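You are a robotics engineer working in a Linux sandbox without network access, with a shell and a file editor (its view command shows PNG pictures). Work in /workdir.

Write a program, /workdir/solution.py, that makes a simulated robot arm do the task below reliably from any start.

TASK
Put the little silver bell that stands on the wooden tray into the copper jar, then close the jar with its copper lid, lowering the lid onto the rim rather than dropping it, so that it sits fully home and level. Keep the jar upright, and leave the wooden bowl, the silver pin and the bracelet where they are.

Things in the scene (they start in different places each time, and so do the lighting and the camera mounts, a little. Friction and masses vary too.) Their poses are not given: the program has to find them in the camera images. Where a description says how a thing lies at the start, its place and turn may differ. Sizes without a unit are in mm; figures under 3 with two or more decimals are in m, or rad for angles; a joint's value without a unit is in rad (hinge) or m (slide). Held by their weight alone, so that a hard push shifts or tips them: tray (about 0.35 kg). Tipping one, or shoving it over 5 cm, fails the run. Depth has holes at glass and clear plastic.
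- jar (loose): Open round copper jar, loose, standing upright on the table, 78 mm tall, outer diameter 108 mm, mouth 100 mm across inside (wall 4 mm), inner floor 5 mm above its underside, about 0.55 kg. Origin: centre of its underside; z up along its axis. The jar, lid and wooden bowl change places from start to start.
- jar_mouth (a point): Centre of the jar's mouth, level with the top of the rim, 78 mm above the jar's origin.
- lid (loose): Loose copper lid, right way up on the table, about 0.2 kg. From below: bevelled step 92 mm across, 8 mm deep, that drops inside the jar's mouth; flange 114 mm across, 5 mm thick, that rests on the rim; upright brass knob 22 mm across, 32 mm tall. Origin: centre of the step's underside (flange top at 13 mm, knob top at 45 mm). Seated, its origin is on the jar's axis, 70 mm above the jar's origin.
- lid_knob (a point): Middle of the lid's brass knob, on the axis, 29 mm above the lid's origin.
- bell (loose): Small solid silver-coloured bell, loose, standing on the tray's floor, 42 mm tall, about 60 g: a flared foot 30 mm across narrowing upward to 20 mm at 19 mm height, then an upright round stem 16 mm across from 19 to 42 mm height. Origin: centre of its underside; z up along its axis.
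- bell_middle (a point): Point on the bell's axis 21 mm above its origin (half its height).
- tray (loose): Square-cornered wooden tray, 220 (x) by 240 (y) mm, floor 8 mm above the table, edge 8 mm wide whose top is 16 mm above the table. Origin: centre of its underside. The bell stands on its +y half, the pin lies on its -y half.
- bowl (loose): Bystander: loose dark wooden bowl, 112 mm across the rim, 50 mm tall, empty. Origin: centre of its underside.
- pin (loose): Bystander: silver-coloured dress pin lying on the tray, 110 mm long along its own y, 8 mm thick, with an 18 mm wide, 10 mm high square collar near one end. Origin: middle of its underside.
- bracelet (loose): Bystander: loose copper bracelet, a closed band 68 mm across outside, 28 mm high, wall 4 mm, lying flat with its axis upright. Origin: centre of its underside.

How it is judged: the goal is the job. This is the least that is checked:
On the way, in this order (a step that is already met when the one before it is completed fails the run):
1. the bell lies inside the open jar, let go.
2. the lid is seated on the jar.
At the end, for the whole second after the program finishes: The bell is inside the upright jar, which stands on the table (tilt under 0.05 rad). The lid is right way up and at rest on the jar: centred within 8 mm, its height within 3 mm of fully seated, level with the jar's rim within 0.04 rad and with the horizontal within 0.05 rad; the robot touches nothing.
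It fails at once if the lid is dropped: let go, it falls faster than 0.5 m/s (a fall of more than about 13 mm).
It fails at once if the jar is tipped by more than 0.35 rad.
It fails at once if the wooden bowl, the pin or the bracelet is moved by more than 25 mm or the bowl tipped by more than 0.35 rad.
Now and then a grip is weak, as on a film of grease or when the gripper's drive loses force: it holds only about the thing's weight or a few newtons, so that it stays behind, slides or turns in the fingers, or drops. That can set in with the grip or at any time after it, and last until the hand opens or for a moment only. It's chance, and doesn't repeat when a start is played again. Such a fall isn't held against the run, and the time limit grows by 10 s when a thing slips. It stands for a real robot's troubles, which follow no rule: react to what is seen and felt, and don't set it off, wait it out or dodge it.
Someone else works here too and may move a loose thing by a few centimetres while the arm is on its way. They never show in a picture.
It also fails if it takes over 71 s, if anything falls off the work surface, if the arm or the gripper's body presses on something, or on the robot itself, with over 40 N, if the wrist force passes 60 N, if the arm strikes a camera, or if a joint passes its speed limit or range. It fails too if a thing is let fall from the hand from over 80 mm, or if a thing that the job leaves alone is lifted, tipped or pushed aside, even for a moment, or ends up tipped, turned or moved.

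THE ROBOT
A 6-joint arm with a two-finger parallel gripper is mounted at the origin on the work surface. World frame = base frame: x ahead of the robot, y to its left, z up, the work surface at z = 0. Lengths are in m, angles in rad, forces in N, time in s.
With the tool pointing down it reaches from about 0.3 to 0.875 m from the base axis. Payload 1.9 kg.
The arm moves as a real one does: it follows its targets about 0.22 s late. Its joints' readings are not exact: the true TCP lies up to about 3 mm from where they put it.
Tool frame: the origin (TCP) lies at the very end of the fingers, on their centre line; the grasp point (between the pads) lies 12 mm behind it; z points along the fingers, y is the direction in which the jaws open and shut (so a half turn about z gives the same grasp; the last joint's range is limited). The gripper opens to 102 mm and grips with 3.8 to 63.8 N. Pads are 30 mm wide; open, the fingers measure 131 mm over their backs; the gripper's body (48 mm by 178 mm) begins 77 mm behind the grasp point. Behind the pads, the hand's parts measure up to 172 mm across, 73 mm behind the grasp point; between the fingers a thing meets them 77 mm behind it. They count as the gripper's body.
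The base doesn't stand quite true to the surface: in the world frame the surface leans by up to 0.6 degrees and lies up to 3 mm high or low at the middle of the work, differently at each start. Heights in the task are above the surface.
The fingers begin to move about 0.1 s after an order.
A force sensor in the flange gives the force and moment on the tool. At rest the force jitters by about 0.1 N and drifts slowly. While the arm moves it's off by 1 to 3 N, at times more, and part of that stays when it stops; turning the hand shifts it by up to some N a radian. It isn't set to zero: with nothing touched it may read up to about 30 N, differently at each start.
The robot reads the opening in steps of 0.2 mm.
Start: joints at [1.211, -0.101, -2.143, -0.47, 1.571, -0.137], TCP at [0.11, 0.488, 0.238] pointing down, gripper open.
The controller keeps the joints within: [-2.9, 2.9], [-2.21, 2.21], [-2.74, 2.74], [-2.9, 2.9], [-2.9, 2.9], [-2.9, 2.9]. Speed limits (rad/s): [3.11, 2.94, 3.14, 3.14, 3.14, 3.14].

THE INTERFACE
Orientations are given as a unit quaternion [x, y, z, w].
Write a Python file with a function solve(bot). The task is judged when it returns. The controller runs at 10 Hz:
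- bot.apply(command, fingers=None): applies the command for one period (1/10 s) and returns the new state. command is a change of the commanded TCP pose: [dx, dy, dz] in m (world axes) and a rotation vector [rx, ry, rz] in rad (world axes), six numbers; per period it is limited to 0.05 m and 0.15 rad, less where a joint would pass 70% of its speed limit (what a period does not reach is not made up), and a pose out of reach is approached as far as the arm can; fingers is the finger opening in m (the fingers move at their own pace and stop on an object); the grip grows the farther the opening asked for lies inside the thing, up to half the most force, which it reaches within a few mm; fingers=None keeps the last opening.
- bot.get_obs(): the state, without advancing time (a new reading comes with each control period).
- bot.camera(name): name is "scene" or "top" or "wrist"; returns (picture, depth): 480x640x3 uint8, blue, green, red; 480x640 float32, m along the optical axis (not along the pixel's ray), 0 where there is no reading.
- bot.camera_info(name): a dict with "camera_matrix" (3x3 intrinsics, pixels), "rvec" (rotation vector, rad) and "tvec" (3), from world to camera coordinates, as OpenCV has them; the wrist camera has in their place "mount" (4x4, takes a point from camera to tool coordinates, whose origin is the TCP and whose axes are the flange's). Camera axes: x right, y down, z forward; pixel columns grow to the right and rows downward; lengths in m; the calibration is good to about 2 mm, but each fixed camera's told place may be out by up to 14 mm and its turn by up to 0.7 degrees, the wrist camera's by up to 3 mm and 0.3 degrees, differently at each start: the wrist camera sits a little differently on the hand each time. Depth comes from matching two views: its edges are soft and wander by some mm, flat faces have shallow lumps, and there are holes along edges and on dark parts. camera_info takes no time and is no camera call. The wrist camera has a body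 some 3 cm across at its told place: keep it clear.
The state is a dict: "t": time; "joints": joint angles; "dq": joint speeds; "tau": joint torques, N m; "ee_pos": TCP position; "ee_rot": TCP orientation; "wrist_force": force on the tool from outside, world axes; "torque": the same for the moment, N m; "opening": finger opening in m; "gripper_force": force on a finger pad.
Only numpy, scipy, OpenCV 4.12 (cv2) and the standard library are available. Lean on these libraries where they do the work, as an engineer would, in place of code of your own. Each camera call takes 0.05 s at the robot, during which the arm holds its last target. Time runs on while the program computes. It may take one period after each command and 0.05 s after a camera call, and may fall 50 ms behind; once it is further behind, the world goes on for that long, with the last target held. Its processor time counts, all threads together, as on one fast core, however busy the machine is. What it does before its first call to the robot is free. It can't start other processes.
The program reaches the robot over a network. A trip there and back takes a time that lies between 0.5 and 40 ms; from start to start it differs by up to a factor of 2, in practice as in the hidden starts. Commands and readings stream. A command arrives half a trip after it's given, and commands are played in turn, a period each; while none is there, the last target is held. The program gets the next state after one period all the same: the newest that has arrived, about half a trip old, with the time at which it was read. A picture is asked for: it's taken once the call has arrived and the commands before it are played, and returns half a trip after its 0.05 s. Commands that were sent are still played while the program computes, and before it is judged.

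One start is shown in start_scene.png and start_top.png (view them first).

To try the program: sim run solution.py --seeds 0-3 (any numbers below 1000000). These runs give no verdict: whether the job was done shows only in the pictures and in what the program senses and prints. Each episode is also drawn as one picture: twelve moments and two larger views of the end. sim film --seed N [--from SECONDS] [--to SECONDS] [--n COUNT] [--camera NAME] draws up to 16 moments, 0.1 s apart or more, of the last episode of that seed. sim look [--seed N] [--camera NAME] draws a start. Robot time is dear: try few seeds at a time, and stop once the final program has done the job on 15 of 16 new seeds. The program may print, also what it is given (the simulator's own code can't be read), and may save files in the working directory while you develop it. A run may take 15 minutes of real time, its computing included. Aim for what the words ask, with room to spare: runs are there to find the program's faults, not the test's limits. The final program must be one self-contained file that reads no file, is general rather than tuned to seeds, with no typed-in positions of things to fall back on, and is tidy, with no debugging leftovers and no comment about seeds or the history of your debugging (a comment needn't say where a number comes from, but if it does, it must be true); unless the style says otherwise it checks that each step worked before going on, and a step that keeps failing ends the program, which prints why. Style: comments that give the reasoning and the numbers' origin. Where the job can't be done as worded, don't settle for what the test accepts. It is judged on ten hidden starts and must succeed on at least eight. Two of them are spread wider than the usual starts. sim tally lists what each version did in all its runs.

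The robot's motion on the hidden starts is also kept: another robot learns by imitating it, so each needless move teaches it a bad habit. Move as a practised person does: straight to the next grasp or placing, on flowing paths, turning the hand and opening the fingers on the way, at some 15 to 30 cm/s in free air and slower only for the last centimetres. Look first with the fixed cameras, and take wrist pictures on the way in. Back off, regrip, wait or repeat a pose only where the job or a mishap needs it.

View /workdir/start_scene.png

View /workdir/start_top.png

```bash
cd /workdir; ls -la; sim --help; sim run --help; python3 -c "import cv2,scipy,numpy;print(cv2.__version__,scipy.__version__,numpy.__version__)"; python3 -c "import matplotlib"; nproc
```

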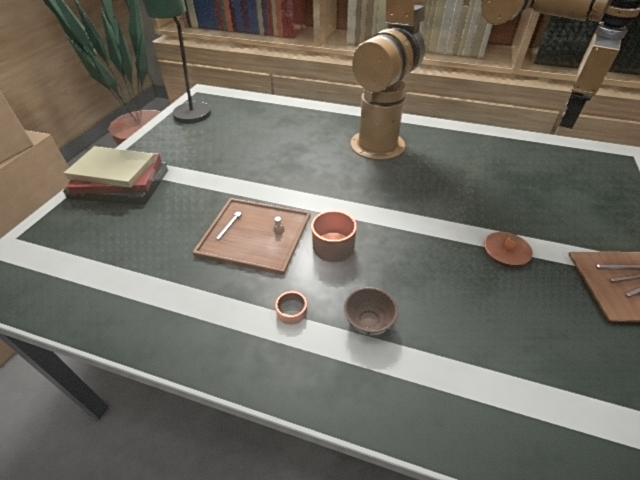

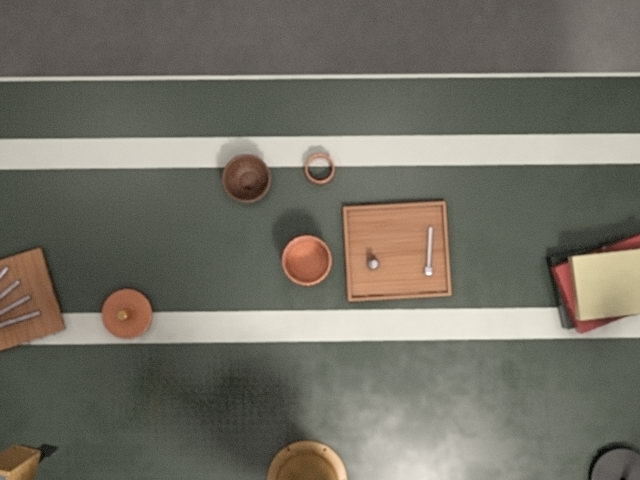

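```text
total 796
drwxr-xr-x  3 agent agent   4096 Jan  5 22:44 .
drwxr-xr-x 23 root  root    4096 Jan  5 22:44 ..
drwxr-xr-x  2 agent agent   4096 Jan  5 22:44 pics
-rw-r--r--  1 agent agent 401478 Jan  1  1970 start_scene.png
-rw-r--r--  1 agent agent 395659 Jan  1  1970 start_top.png
usage: sim [-h] {run,look,film,tally} ...

positional arguments:
  {run,look,film,tally}

options:
  -h, --help            show this help message and exit
usage: sim run [-h] [--seeds SEEDS] [--film] program

positional arguments:
  program

options:
  -h, --help     show this help message and exit
  --seeds SEEDS
  --film
4.12.0 1.16.1 2.3.5
4
Traceback (most recent call last):
  File "<string>", line 1, in <module>
    import matplotlib
ModuleNotFoundError: No module named 'matplotlib'
```

```bash
cd /workdir; ls -la . pics; sim look --help; sim film --help; sim tally; for s in 1 2 3 4 5 6; do sim look --seed $s --camera top; done; sim look --seed 1 --camera wrist; sim look --seed 2; ls pics
```

```text
.:
total 796
drwxr-xr-x  3 agent agent   4096 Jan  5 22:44 .
drwxr-xr-x 23 root  root    4096 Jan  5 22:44 ..
drwxr-xr-x  2 agent agent   4096 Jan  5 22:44 pics
-rw-r--r--  1 agent agent 401478 Jan  1  1970 start_scene.png
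-rw-r--r--  1 agent agent 395659 Jan  1  1970 start_top.png

pics:
total 8
drwxr-xr-x 2 agent agent 4096 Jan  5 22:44 .
drwxr-xr-x 3 agent agent 4096 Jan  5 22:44 ..
usage: sim look [-h] [--seed SEED] [--camera CAMERA]

options:
  -h, --help       show this help message and exit
  --seed SEED
  --camera CAMERA
usage: sim film [-h] [--seed SEED] [--from START] [--to STOP] [--n N]
                [--camera CAMERA]

options:
  -h, --help       show this help message and exit
  --seed SEED
  --from START
  --to STOP
  --n N
  --camera CAMERA
no runs yet
picture: /workdir/pics/look_1.png
picture: /workdir/pics/look_2.png
picture: /workdir/pics/look_3.png
picture: /workdir/pics/look_4.png
picture: /workdir/pics/look_5.png
picture: /workdir/pics/look_6.png
picture: /workdir/pics/look_7.png
picture: /workdir/pics/look_8.png
look_1.png
look_2.png
look_3.png
look_4.png
look_5.png
look_6.png
look_7.png
look_8.png
```

```bash
cd /workdir; python3 -c "
import cv2,numpy as np
I=[cv2.imread(f'pics/look_{i}.png') for i in range(1,9)]
print([i.shape for i in I])
I=[cv2.resize(i,(640,480)) for i in I]+[np.zeros((480,640,3),np.uint8)]
cv2.imwrite('m.png',np.vstack([np.hstack(I[k:k+3]) for k in (0,3,6)]))"
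```

View /workdir/m.png

```text
[(480, 640, 3), (480, 640, 3), (480, 640, 3), (480, 640, 3), (480, 640, 3), (480, 640, 3), (480, 640, 3), (480, 640, 3)]
```

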